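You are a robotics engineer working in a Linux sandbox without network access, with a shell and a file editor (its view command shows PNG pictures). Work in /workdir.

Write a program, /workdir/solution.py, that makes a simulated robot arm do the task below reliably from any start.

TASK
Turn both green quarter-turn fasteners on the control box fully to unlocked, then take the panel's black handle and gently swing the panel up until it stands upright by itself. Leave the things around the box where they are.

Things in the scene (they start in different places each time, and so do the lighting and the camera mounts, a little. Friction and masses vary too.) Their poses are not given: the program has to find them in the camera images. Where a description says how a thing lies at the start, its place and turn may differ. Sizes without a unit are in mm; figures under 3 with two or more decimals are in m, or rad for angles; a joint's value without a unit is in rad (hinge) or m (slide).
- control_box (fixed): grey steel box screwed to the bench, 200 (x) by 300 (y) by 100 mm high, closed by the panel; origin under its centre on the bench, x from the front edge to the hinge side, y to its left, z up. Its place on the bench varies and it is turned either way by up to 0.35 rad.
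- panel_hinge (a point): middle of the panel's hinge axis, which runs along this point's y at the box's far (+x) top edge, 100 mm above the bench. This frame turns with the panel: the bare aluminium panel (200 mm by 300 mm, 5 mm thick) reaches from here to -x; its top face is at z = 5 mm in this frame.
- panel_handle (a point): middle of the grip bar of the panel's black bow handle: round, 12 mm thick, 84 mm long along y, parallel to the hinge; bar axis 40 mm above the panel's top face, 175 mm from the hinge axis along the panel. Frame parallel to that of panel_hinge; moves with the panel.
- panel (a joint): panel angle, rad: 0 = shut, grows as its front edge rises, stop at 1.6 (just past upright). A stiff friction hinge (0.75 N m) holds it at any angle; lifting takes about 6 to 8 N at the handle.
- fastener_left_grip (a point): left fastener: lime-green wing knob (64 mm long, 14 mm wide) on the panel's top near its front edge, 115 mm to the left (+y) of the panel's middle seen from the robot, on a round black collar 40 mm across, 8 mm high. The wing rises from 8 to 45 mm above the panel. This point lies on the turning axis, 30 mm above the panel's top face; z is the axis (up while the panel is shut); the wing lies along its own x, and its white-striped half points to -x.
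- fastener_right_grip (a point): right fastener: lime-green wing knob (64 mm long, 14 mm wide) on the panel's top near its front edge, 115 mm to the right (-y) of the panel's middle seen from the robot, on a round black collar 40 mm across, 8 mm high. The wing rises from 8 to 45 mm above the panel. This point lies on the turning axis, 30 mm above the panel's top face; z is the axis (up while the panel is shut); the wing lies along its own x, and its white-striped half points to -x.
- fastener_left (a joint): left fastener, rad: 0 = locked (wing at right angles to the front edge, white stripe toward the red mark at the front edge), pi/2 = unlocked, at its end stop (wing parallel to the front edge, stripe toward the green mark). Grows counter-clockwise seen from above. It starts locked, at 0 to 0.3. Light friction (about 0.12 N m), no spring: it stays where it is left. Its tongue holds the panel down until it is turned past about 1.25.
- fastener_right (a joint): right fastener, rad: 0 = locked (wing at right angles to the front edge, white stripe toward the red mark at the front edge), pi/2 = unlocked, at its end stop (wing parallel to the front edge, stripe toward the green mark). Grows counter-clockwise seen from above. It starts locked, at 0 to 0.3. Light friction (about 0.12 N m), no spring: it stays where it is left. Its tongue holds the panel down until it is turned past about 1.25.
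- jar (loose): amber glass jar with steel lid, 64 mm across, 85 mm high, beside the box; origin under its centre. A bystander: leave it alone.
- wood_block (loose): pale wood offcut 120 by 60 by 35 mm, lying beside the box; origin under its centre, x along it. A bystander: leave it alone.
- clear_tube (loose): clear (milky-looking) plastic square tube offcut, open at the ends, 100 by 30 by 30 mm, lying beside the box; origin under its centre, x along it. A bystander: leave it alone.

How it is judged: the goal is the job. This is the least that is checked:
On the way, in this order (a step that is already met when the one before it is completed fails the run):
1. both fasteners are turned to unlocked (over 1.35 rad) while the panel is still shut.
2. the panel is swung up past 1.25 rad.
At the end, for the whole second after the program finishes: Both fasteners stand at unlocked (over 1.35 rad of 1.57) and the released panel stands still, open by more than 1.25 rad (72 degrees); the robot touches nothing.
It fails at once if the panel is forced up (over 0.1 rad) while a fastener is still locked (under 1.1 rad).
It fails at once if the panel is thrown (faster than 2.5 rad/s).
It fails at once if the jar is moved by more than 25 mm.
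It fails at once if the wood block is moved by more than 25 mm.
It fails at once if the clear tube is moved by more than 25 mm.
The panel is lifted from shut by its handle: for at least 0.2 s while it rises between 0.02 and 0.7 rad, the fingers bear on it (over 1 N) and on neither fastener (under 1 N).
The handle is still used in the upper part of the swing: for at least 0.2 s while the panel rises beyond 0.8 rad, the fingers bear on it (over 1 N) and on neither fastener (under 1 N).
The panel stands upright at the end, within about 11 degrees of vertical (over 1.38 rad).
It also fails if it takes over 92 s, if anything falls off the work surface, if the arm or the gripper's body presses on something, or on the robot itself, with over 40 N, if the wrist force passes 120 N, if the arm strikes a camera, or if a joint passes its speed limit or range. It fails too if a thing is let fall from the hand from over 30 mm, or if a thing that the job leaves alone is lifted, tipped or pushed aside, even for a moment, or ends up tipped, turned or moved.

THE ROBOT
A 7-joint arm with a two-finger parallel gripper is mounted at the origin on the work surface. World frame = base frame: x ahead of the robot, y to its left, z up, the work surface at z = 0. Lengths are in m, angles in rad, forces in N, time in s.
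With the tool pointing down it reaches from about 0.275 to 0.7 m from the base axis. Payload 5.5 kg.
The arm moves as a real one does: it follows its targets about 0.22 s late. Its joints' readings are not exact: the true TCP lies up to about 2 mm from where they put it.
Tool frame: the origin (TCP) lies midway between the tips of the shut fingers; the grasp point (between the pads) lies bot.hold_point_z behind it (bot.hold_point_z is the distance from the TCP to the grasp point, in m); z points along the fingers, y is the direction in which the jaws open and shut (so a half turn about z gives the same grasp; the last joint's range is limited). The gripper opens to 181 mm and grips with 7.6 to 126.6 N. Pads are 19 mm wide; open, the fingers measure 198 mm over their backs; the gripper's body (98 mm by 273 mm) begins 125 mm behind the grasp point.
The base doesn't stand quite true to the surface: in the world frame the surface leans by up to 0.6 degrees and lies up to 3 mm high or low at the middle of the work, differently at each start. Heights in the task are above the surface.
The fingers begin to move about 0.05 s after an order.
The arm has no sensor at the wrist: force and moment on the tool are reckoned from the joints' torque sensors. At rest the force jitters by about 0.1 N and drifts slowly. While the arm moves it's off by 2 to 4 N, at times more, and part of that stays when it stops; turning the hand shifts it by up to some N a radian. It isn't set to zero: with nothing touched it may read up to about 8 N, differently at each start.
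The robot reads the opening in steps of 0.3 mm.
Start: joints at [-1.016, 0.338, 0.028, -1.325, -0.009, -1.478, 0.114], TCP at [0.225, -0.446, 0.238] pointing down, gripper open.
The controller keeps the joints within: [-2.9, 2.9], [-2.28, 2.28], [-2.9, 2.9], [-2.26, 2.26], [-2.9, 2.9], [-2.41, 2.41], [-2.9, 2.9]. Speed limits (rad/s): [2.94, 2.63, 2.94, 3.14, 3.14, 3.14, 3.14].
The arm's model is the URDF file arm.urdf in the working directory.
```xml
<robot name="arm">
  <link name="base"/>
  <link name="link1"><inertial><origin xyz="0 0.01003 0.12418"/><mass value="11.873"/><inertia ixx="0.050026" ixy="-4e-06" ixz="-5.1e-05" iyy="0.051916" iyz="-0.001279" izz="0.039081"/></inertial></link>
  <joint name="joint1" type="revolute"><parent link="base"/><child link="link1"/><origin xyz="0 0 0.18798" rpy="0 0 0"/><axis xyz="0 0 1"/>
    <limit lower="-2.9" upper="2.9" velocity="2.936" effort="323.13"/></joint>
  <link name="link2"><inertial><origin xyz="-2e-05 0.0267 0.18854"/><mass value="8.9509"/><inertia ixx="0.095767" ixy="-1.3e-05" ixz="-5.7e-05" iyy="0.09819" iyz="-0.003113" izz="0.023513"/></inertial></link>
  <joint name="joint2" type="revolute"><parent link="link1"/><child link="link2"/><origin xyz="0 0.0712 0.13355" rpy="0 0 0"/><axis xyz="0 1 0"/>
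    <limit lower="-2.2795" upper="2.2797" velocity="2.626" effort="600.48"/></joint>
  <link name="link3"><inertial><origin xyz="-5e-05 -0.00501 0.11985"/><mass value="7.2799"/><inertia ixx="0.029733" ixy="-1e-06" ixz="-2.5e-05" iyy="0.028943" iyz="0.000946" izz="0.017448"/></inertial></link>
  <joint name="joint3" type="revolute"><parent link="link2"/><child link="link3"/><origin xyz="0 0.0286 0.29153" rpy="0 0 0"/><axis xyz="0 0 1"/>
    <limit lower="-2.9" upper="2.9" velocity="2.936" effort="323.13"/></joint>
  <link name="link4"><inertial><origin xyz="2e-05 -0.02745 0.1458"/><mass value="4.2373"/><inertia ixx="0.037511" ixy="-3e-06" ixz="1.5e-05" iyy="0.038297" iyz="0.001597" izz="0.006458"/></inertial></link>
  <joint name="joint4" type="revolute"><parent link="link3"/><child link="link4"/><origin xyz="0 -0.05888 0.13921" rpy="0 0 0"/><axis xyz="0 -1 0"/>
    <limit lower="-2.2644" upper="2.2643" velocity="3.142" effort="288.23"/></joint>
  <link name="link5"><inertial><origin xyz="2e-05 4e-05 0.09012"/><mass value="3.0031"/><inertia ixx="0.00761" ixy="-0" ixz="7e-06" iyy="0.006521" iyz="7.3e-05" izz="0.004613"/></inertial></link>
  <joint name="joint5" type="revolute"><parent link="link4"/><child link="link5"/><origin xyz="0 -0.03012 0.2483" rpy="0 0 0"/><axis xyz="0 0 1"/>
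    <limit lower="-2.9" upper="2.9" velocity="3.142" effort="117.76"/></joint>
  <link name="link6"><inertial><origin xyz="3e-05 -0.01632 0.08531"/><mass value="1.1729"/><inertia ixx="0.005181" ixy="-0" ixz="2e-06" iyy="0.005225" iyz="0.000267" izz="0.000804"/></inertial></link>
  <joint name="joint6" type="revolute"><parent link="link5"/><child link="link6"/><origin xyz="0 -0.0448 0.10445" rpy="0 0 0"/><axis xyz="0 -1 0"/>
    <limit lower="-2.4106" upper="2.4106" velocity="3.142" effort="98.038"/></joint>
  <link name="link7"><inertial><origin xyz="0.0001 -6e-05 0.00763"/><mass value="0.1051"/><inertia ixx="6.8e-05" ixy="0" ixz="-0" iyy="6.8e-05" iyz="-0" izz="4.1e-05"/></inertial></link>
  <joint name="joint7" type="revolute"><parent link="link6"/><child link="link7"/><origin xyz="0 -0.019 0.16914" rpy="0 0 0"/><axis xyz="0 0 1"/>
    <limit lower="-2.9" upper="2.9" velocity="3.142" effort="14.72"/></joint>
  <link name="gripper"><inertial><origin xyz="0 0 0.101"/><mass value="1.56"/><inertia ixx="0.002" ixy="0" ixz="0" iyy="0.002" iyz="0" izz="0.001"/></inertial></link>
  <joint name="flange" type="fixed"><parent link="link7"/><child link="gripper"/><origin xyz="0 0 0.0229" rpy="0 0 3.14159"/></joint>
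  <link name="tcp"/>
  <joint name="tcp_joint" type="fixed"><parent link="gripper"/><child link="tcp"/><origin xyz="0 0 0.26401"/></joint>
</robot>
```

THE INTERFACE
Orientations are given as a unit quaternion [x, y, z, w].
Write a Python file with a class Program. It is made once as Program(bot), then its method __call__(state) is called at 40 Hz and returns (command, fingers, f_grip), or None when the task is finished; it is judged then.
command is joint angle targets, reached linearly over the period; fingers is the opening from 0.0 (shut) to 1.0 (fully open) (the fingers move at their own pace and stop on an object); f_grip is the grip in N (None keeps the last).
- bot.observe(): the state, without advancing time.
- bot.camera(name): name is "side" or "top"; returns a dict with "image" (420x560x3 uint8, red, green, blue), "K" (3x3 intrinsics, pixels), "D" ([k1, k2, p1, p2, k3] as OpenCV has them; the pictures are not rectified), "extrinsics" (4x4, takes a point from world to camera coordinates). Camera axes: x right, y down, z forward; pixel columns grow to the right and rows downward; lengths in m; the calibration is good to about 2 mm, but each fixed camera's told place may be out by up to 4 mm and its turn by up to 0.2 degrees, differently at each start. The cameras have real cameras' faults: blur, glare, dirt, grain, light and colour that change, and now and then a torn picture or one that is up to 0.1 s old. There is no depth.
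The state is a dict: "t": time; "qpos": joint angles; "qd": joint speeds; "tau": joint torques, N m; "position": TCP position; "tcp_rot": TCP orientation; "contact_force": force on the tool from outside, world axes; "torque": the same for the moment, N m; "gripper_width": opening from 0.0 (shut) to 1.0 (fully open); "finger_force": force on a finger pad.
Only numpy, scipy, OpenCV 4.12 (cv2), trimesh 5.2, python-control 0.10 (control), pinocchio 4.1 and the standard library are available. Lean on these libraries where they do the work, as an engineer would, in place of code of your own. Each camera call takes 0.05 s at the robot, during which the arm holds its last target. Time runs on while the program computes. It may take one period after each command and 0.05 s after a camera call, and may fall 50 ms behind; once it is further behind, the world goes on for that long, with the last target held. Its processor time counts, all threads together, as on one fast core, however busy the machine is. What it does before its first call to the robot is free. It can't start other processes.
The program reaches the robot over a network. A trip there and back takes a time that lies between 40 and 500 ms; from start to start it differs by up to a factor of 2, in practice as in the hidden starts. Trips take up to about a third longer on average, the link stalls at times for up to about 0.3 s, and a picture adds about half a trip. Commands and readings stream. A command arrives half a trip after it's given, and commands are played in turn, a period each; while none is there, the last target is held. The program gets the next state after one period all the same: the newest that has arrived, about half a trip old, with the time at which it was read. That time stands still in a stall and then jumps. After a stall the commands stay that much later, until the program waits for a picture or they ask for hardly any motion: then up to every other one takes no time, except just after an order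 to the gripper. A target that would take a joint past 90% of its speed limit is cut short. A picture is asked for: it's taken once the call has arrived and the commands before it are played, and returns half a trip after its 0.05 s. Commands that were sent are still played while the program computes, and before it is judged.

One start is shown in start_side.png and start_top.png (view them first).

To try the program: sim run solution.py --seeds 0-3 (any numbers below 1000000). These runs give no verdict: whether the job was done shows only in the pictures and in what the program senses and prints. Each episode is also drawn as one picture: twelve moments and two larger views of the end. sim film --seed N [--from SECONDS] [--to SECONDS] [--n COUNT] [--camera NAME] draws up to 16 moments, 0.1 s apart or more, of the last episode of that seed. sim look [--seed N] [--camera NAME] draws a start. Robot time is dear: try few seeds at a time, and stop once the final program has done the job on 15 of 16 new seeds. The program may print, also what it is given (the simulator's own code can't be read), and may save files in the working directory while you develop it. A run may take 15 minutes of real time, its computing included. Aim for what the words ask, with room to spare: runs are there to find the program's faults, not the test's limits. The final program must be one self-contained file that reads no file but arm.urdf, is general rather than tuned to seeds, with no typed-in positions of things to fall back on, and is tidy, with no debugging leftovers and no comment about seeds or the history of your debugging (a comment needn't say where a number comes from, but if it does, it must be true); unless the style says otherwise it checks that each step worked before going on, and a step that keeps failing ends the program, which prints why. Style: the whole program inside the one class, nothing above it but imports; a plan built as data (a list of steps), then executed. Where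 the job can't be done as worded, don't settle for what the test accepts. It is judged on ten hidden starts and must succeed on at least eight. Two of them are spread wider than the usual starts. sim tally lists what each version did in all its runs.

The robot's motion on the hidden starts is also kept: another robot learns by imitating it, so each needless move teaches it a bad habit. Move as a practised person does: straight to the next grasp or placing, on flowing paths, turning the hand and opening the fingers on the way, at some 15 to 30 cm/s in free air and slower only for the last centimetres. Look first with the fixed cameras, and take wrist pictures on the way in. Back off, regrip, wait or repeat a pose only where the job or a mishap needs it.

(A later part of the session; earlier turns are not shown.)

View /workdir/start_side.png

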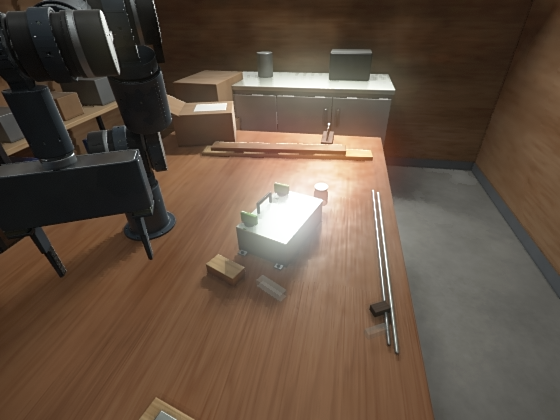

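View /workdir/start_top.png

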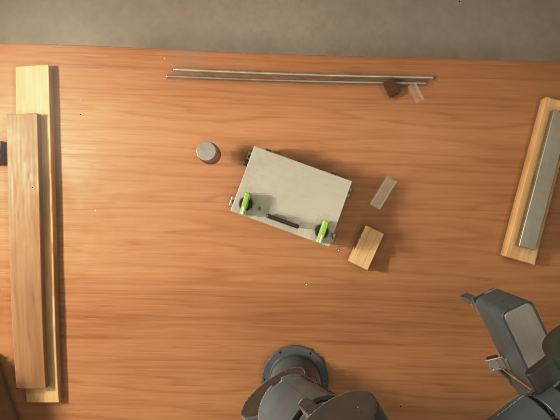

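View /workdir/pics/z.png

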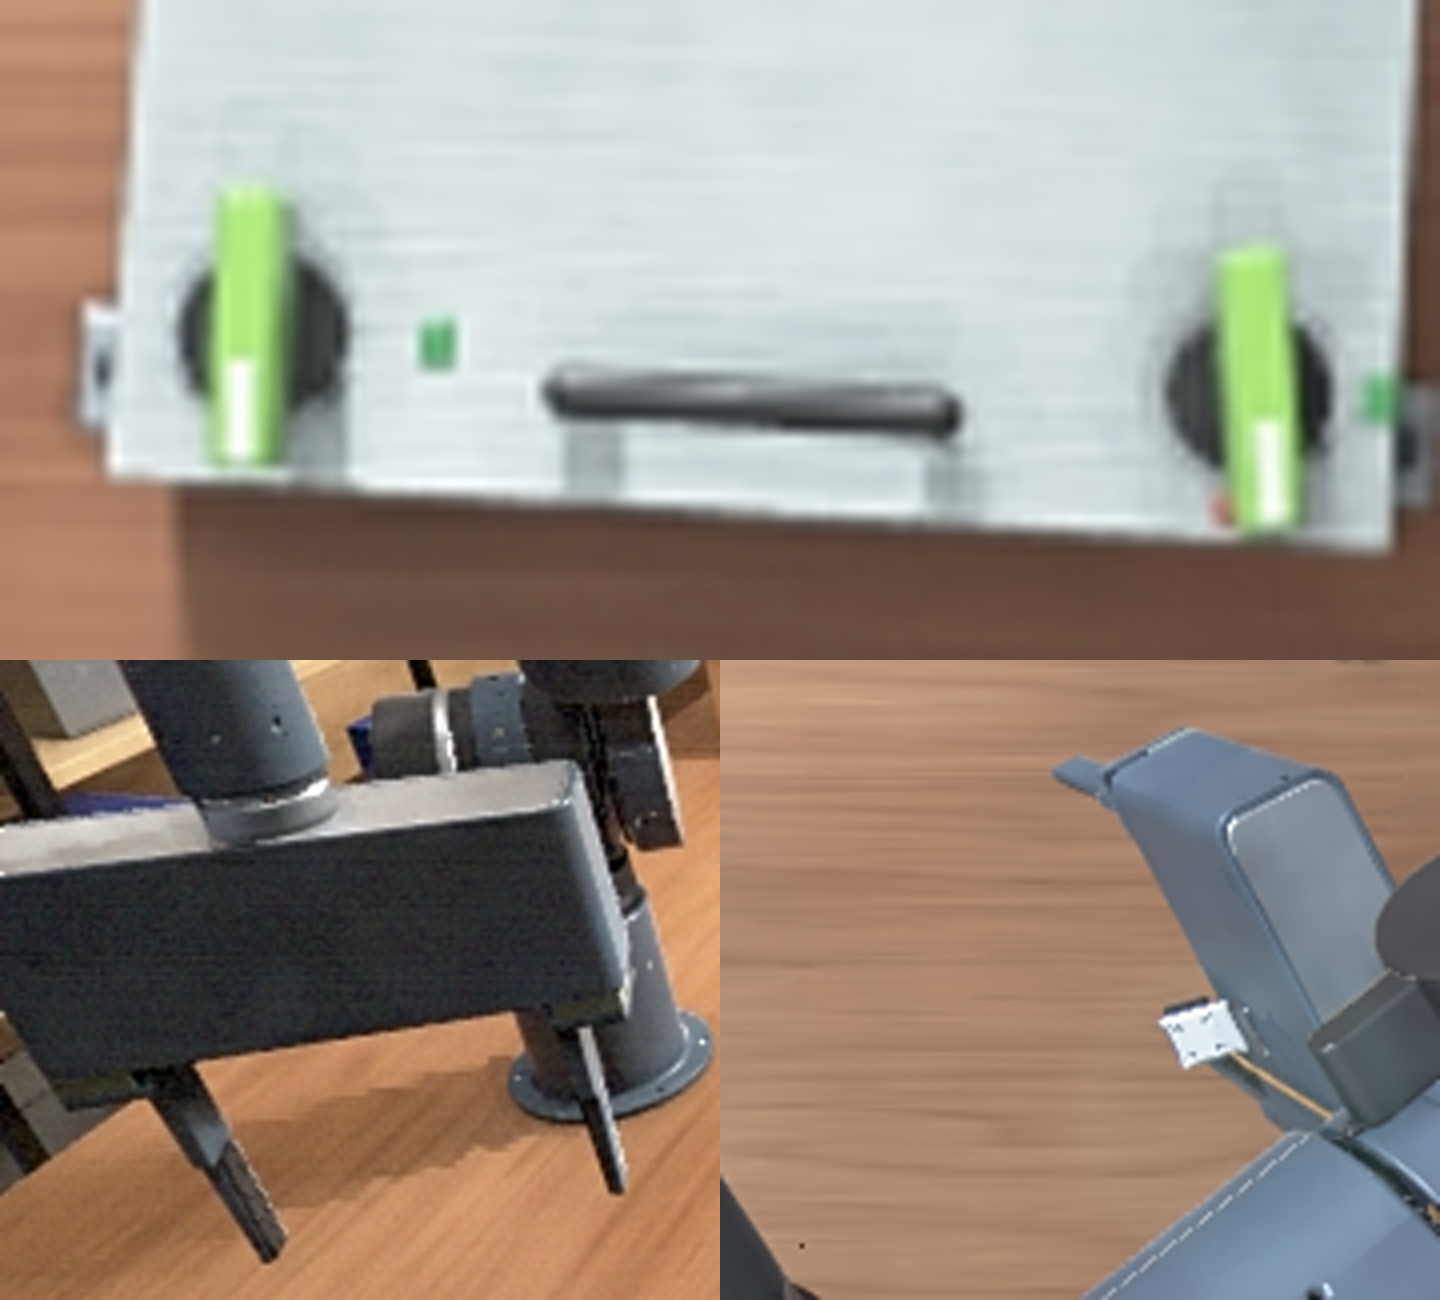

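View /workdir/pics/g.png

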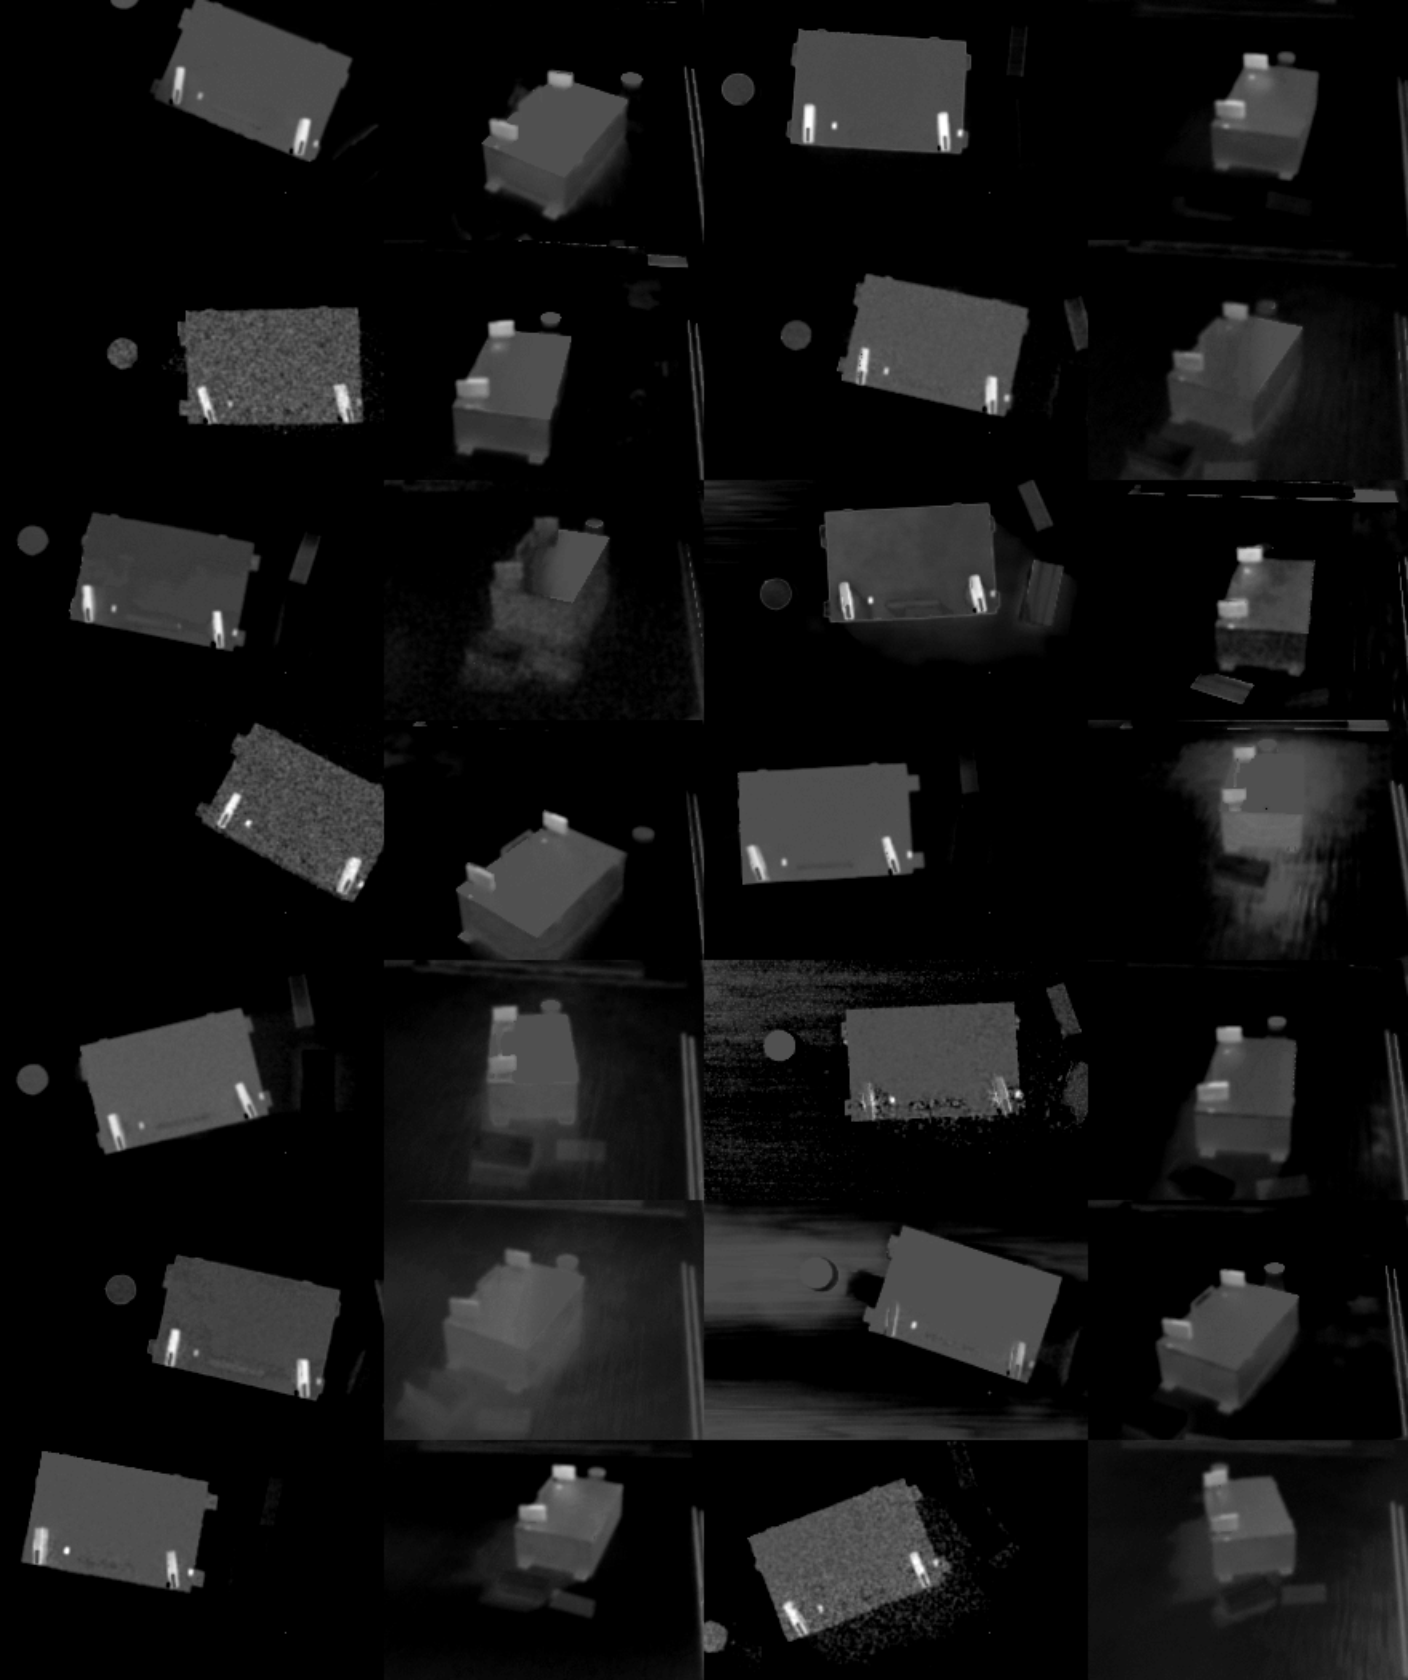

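```bash
cd /workdir; cat > vis.py <<'E'
import cv2
import numpy as np
from scipy.ndimage import map_coordinates
from scipy.optimize import least_squares
from scipy.spatial.transform import Rotation

class V:
    # Geometry in the hinge frame, m.
    HINGE_HEIGHT = 0.100
    PANEL_DEPTH, PANEL_HALF_WIDTH, PANEL_TOP = 0.200, 0.150, 0.005
    BAR = np.array([-0.175, 0.0, 0.045])
    BAR_RADIUS, BAR_HALF_LENGTH = 0.006, 0.042
    KNOB_X, KNOB_Y = -0.165, {"left": 0.115, "right": -0.115}
    COLLAR_RADIUS, COLLAR_TOP = 0.020, 0.013
    WING_HALF_LENGTH, WING_HALF_WIDTH, WING_TOP = 0.032, 0.007, 0.050

    @staticmethod
    def turn(yaw, pitch=0.0):
        return Rotation.from_euler("ZY", [yaw, pitch]).as_matrix()

    def to_world(self, box, points, panel_angle=0.0):
        return np.asarray(points) @ self.turn(box[3], panel_angle).T + box[:3]

    @staticmethod
    def project(view, points):
        local = points @ view["extrinsics"][:3, :3].T + view["extrinsics"][:3, 3]
        ray = local[..., :2] / local[..., 2:]
        k1, k2, p1, p2, k3 = view["D"]
        x, y = ray[..., 0], ray[..., 1]
        r2 = x * x + y * y
        radial = 1 + r2 * (k1 + r2 * (k2 + r2 * k3))
        bent = np.stack([x * radial + 2 * p1 * x * y + p2 * (r2 + 2 * x * x),
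                         y * radial + 2 * p2 * x * y + p1 * (r2 + 2 * y * y)], -1)
        return bent * np.diag(view["K"])[:2] + view["K"][:2, 2]

    def sample(self, view, points):
        uv = self.project(view, points).astype(np.float32)
        return np.stack([map_coordinates(view["smooth"][..., c], [uv[..., 1], uv[..., 0]], order=1, mode="nearest") for c in range(3)], -1)

    @staticmethod
    def features(colour):
        r, g, b = np.moveaxis(colour, -1, 0)
        return b.astype(np.float32), (2 * g - r - b).astype(np.float32)

    def search_box(self, view):
        step = 0.004
        xs, ys = np.arange(0.15, 0.85, step), np.arange(-0.5, 0.5, step)
        grid = np.stack(np.meshgrid(xs, ys, [self.HINGE_HEIGHT + 0.035], indexing="ij"), -1)[:, :, 0]
        blue, green = self.features(self.sample(view, grid))
        half = 38
        cells = np.stack(np.meshgrid(*[np.arange(-half, half + 1) * step] * 2, indexing="ij"), -1)
        best = (-1.0, None)
        for yaw in np.arange(-0.7, 0.71, 0.05):
            x, y = np.moveaxis(cells @ self.turn(yaw)[:2, :2], -1, 0)
            off = np.abs(y) - self.KNOB_Y["left"]
            knob_y = y - np.sign(y) * self.KNOB_Y["left"]
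            wing = (np.abs(x) < self.WING_HALF_LENGTH) & (np.abs(knob_y - 0.15 * x) < self.WING_HALF_WIDTH + 0.002)
            collar = np.hypot(x, knob_y) < self.COLLAR_RADIUS
            bar = (np.abs(x + self.KNOB_X - self.BAR[0]) < self.BAR_RADIUS) & (np.abs(y) < self.BAR_HALF_LENGTH + 0.004)
            mask = ((x > -0.03) & (x < 0.06) & (np.abs(y) < 0.142)).astype(np.float32)
            score = sum(np.nan_to_num(cv2.matchTemplate(image, cv2.GaussianBlur(shape.astype(np.float32), (0, 0), 0.8), cv2.TM_CCOEFF_NORMED, mask=mask), posinf=0, neginf=0)
                        for image, shape in ((blue, ~(wing | collar | bar)), (green, wing))) / 2
            i, j = np.unravel_index(score.argmax(), score.shape)
            if score[i, j] > best[0]:
                middle = np.array([xs[i + half], ys[j + half], self.HINGE_HEIGHT])
                best = (score[i, j], np.append(middle - self.turn(yaw)[:, 0] * self.KNOB_X, yaw))
        return best

    def outline(self):
        d, w, z = self.PANEL_DEPTH, self.PANEL_HALF_WIDTH, self.PANEL_TOP
        corners = np.array([[0, -w, z], [0, w, z], [-d, w, z], [-d, -w, z]])
        share = np.linspace(0.05, 0.95, 40)[:, None]
        ends = list(zip(corners, np.roll(corners, -1, 0)))
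        return (np.vstack([a + share * (b - a) for a, b in ends]),
                np.vstack([np.tile((b - a) / np.linalg.norm(b - a), (len(share), 1)) for a, b in ends]))

    def fit_outline(self, view, box):
        points, tangents = self.outline()
        for reach in (5.0, 2.5, 1.5):
            uv = self.project(view, self.to_world(box, points))
            along = self.project(view, self.to_world(box, points + 0.001 * tangents)) - uv
            normal = along[:, ::-1] * [1, -1] / np.linalg.norm(along, axis=1, keepdims=True)
            offsets = np.arange(-reach - 0.5, reach + 0.6, 0.125)
            at = uv[:, None] + offsets[:, None] * normal[:, None]
            colour = np.stack([map_coordinates(view["smooth"][..., c], [at[..., 1], at[..., 0]], order=1, mode="nearest") for c in range(3)], -1)
            contrast = np.linalg.norm(colour[:, 8:] - colour[:, :-8], axis=2)
            found = uv + offsets[4:-4][contrast.argmax(1), None] * normal
            def misfit(p):
                return np.sum((self.project(view, self.to_world(np.array([p[0], p[1], box[2], p[2]]), points)) - found) * normal, 1)
            fit = least_squares(misfit, box[[0, 1, 3]], loss="soft_l1" if reach>2 else "cauchy", f_scale=0.4, x_scale=[0.002, 0.002, 0.02], xtol=1e-5, ftol=1e-4)
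            box = np.array([fit.x[0], fit.x[1], box[2], fit.x[2]])
        return box, np.mean(np.abs(fit.fun) < 0.6)

    def wing_angle(self, view, box, side, kx=None):
        angles = np.arange(-0.3, 1.9, 0.02)
        x = np.r_[np.linspace(-0.029, -0.010, 8), np.linspace(0.010, 0.029, 8)]
        def green(y):
            local = np.stack([self.KNOB_X + np.outer(np.cos(angles), x) - y * np.sin(angles)[:, None],
                              self.KNOB_Y[side] + np.outer(np.sin(angles), x) + y * np.cos(angles)[:, None],
                              np.full((len(angles), len(x)), self.WING_TOP - 0.008)], -1)
            return self.features(self.sample(view, self.to_world(box, local)))[1].mean(1)
        score = (green(0.004) + green(-0.004) - green(0.012) - green(-0.012)) / 2
        return angles[score.argmax()], score.max()
E
cat > tv.py <<'E'
import pickle,glob,cv2,numpy as np,time
from vis import V
cv2.setNumThreads(1)
np.set_printoptions(precision=4,suppress=True)
fs=sorted(glob.glob('data/*.pk'),key=lambda f:int(f.split('_')[1][:-3]))
v=V();T=[]
for f in fs:
  d=pickle.load(open(f,'rb'))
  for k in '01':
    top,side=d['top'+k],d['side'+k]
    for w in(top,side): w['smooth']=cv2.GaussianBlur(w['image'].astype('f4'),(0,0),0.7)
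    t=time.time();s,b0=v.search_box(top);t1=time.time()
    b,q=v.fit_outline(top,b0); bs,qs=v.fit_outline(side,b)
    A=[v.wing_angle(top,b,s_) for s_ in('left','right')]
    print(f'{s:.2f}',b,f'{q:.2f}',((b0-b)*1e3).round(1),((bs-b)*1e3).round(1),f'{qs:.2f}',np.array(A).ravel().round(2),f'{t1-t:.2f} {time.time()-t1:.2f}')
  for w,bb in((top,b),(side,bs)):
    c=v.project(w,v.to_world(bb,[-.1,0,0])).astype(int);S=3.6;o=c-[66,50]
    im=cv2.resize(w['image'][o[1]:o[1]+100,o[0]:o[0]+132,::-1],None,fx=S,fy=S,interpolation=cv2.INTER_CUBIC)
    P=[v.outline()[0][::2],v.BAR+np.outer(np.linspace(-.042,.042,6),[0,1,0])]
    for (a,_),y in zip(A,(.115,-.115)):
        P.append(np.array([[i*.032,j*.007,0] for i in(-1,0,1) for j in(-1,1)])@v.turn(a).T+[v.KNOB_X,y,.05])
    for p in (v.project(w,v.to_world(bb,np.vstack(P)))-o+.5)*S-.5: cv2.circle(im,tuple(p.round().astype(int).tolist()),1,(0,0,255),-1)
    T.append(im)
cv2.imwrite('pics/f.png',np.vstack([np.hstack(T[i:i+4]) for i in range(0,28,4)]))
E
python tv.py
```

View /workdir/pics/f.png

```text
0.83 [ 0.6905 -0.0746  0.1    -0.379 ] 0.95 [ -0.6  -1.7   0.  -21. ] [ 1.2 -4.1  0.   3.1] 0.51 [ 0.28 74.71  0.16 83.09] 0.35 0.03
0.83 [ 0.6906 -0.0746  0.1    -0.379 ] 0.95 [ -0.6  -1.7   0.  -21. ] [ 1.2 -4.1  0.   3.1] 0.50 [ 0.28 74.66  0.16 82.31] 0.35 0.02
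0.88 [ 0.6767  0.0852  0.1    -0.0471] 0.81 [ 2.1 -1.4  0.  -2.9] [  1.1 -10.3   0.    7.7] 0.74 [ 0.02 92.51  0.14 99.99] 0.36 0.03
0.88 [ 0.6767  0.0853  0.1    -0.0467] 0.84 [-1.9 -1.5  0.  -3.3] [  1.2 -10.1   0.    8.5] 0.74 [ 0.02 90.69  0.14 97.97] 0.35 0.03
0.79 [ 0.6031 -0.0427  0.1     0.0219] 0.97 [ -0.1  -1.3   0.  -21.9] [ 5.9 -3.   0.  -4.4] 0.55 [ 0.3  97.28  0.2  85.06] 0.35 0.03
0.79 [ 0.6031 -0.0427  0.1     0.022 ] 0.96 [ -0.1  -1.3   0.  -22. ] [ 5.9 -3.   0.  -5.3] 0.54 [ 0.3  99.3   0.22 88.45] 0.35 0.03
0.82 [ 0.6277 -0.0235  0.1    -0.2038] 0.96 [ 0.  -1.3  0.   3.8] [ 5.1 -3.6  0.  -1. ] 0.77 [ 0.08 78.86  0.2  91.86] 0.34 0.02
0.82 [ 0.6276 -0.0235  0.1    -0.2038] 0.96 [ 0.1 -1.2  0.   3.8] [ 5.1 -3.5  0.  -0.5] 0.75 [ 0.08 76.86  0.2  90.49] 0.35 0.03
0.79 [ 0.6726  0.0939  0.1    -0.2205] 0.93 [ 3.1  1.4  0.  20.5] [ 2.3 -1.3  0.  -5.5] 0.75 [ 0.26 83.88  0.28 99.7 ] 0.35 0.02
0.79 [ 0.6727  0.0938  0.1    -0.2208] 0.93 [ 3.   1.4  0.  20.8] [ 2.1 -1.2  0.  -5.9] 0.75 [ 0.28 84.56  0.28 98.83] 0.34 0.02
0.85 [0.6829 0.0409 0.1    0.0498] 0.92 [-0.1 -0.7  0.   0.2] [ 1.2 -3.5  0.   8.3] 0.59 [ 0.12 61.39  0.14 75.04] 0.33 0.02
0.85 [0.6829 0.0409 0.1    0.05  ] 0.92 [-0.1 -0.7  0.   0. ] [ 0.8 -3.6  0.   5.7] 0.61 [ 0.12 62.64  0.14 76.09] 0.33 0.02
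0.83 [ 0.6806 -0.18    0.1    -0.4805] 0.81 [  2.2  -3.1   0.  -19.5] [-0.2  5.5  0.  -1.8] 0.74 [ 0.02 99.88  0.06 79.3 ] 0.33 0.02
0.83 [ 0.6805 -0.1801  0.1    -0.4812] 0.79 [  2.3  -3.    0.  -18.8] [-0.1  5.7  0.  -2. ] 0.73 [ 0.02 98.16  0.04 85.23] 0.34 0.03
0.78 [0.6507 0.2218 0.1    0.0861] 0.88 [-0.5  2.7  0.  13.9] [ 1.6 -4.8  0.  -6.2] 0.49 [ 0.3  71.01  0.24 94.15] 0.34 0.03
0.78 [0.6507 0.2218 0.1    0.0859] 0.88 [-0.5  2.7  0.  14.1] [ 1.6 -4.5  0.  -5.9] 0.51 [ 0.3  70.97  0.24 93.8 ] 0.34 0.03
0.83 [0.6162 0.1325 0.1    0.2604] 0.94 [  1.6  -3.6   0.  -10.4] [ 4.3 -7.   0.  -5. ] 0.60 [ 0.06 76.6   0.18 83.9 ] 0.35 0.03
0.83 [0.6162 0.1325 0.1    0.2605] 0.94 [  1.6  -3.7   0.  -10.5] [ 4.4 -7.1  0.  -5.4] 0.59 [ 0.06 74.28  0.18 79.77] 0.35 0.02
0.83 [0.6713 0.0248 0.1    0.068 ] 0.93 [ -0.5  -4.6   0.  -18. ] [-5.6 -4.7  0.   1.1] 0.77 [ 0.08 49.74  0.18 54.52] 0.35 0.03
0.82 [0.6713 0.025  0.1    0.0686] 0.94 [ -0.5  -4.8   0.  -18.6] [-5.7 -4.9  0.   0.4] 0.75 [ 0.06 40.53  0.22 53.73] 0.35 0.02
0.84 [ 0.6067 -0.0205  0.1    -0.2523] 0.97 [ 3.2 -0.3  0.   2.3] [ 3.4  5.   0.  -0.4] 0.67 [ 0.04 93.48  0.22 91.02] 0.34 0.02
0.84 [ 0.6067 -0.0205  0.1    -0.2523] 0.98 [ 3.2 -0.3  0.   2.3] [3.5 4.9 0.  0.4] 0.64 [ 0.04 92.9   0.22 91.41] 0.34 0.03
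0.76 [ 0.6223 -0.0654  0.1    -0.3262] 0.98 [ 1.3  0.7  0.  26.2] [ 4.5 -2.6  0.   2.9] 0.72 [ 0.24 18.8   0.14 40.25] 0.34 0.02
0.72 [ 0.6216 -0.0655  0.1    -0.3256] 0.97 [ 2.   0.8  0.  25.6] [ 5.8 -2.9  0.  -1.1] 0.67 [ 0.18 10.15  0.12 12.8 ] 0.35 0.02
0.83 [ 0.6748  0.2027  0.1    -0.1649] 0.97 [-1.7  0.7  0.  14.9] [-6.7 -5.8  0.  12.2] 0.59 [ 0.12 61.99  0.28 85.04] 0.34 0.02
0.83 [ 0.6748  0.2027  0.1    -0.165 ] 0.97 [-1.7  0.7  0.  15. ] [-6.2 -5.1  0.  19.6] 0.62 [ 0.12 63.29  0.28 85.02] 0.34 0.03
0.85 [0.6109 0.2087 0.1    0.3573] 0.96 [ 2.1 -0.1  0.  -7.3] [-4.7 -5.6  0.   0.7] 0.68 [ 0.14 80.26  0.04 86.9 ] 0.34 0.02
0.84 [0.6109 0.2088 0.1    0.3583] 0.98 [ 2.1 -0.3  0.  -8.3] [-4.6 -5.7  0.  -0.6] 0.69 [ 0.16 77.46  0.04 86.25] 0.34 0.03
```

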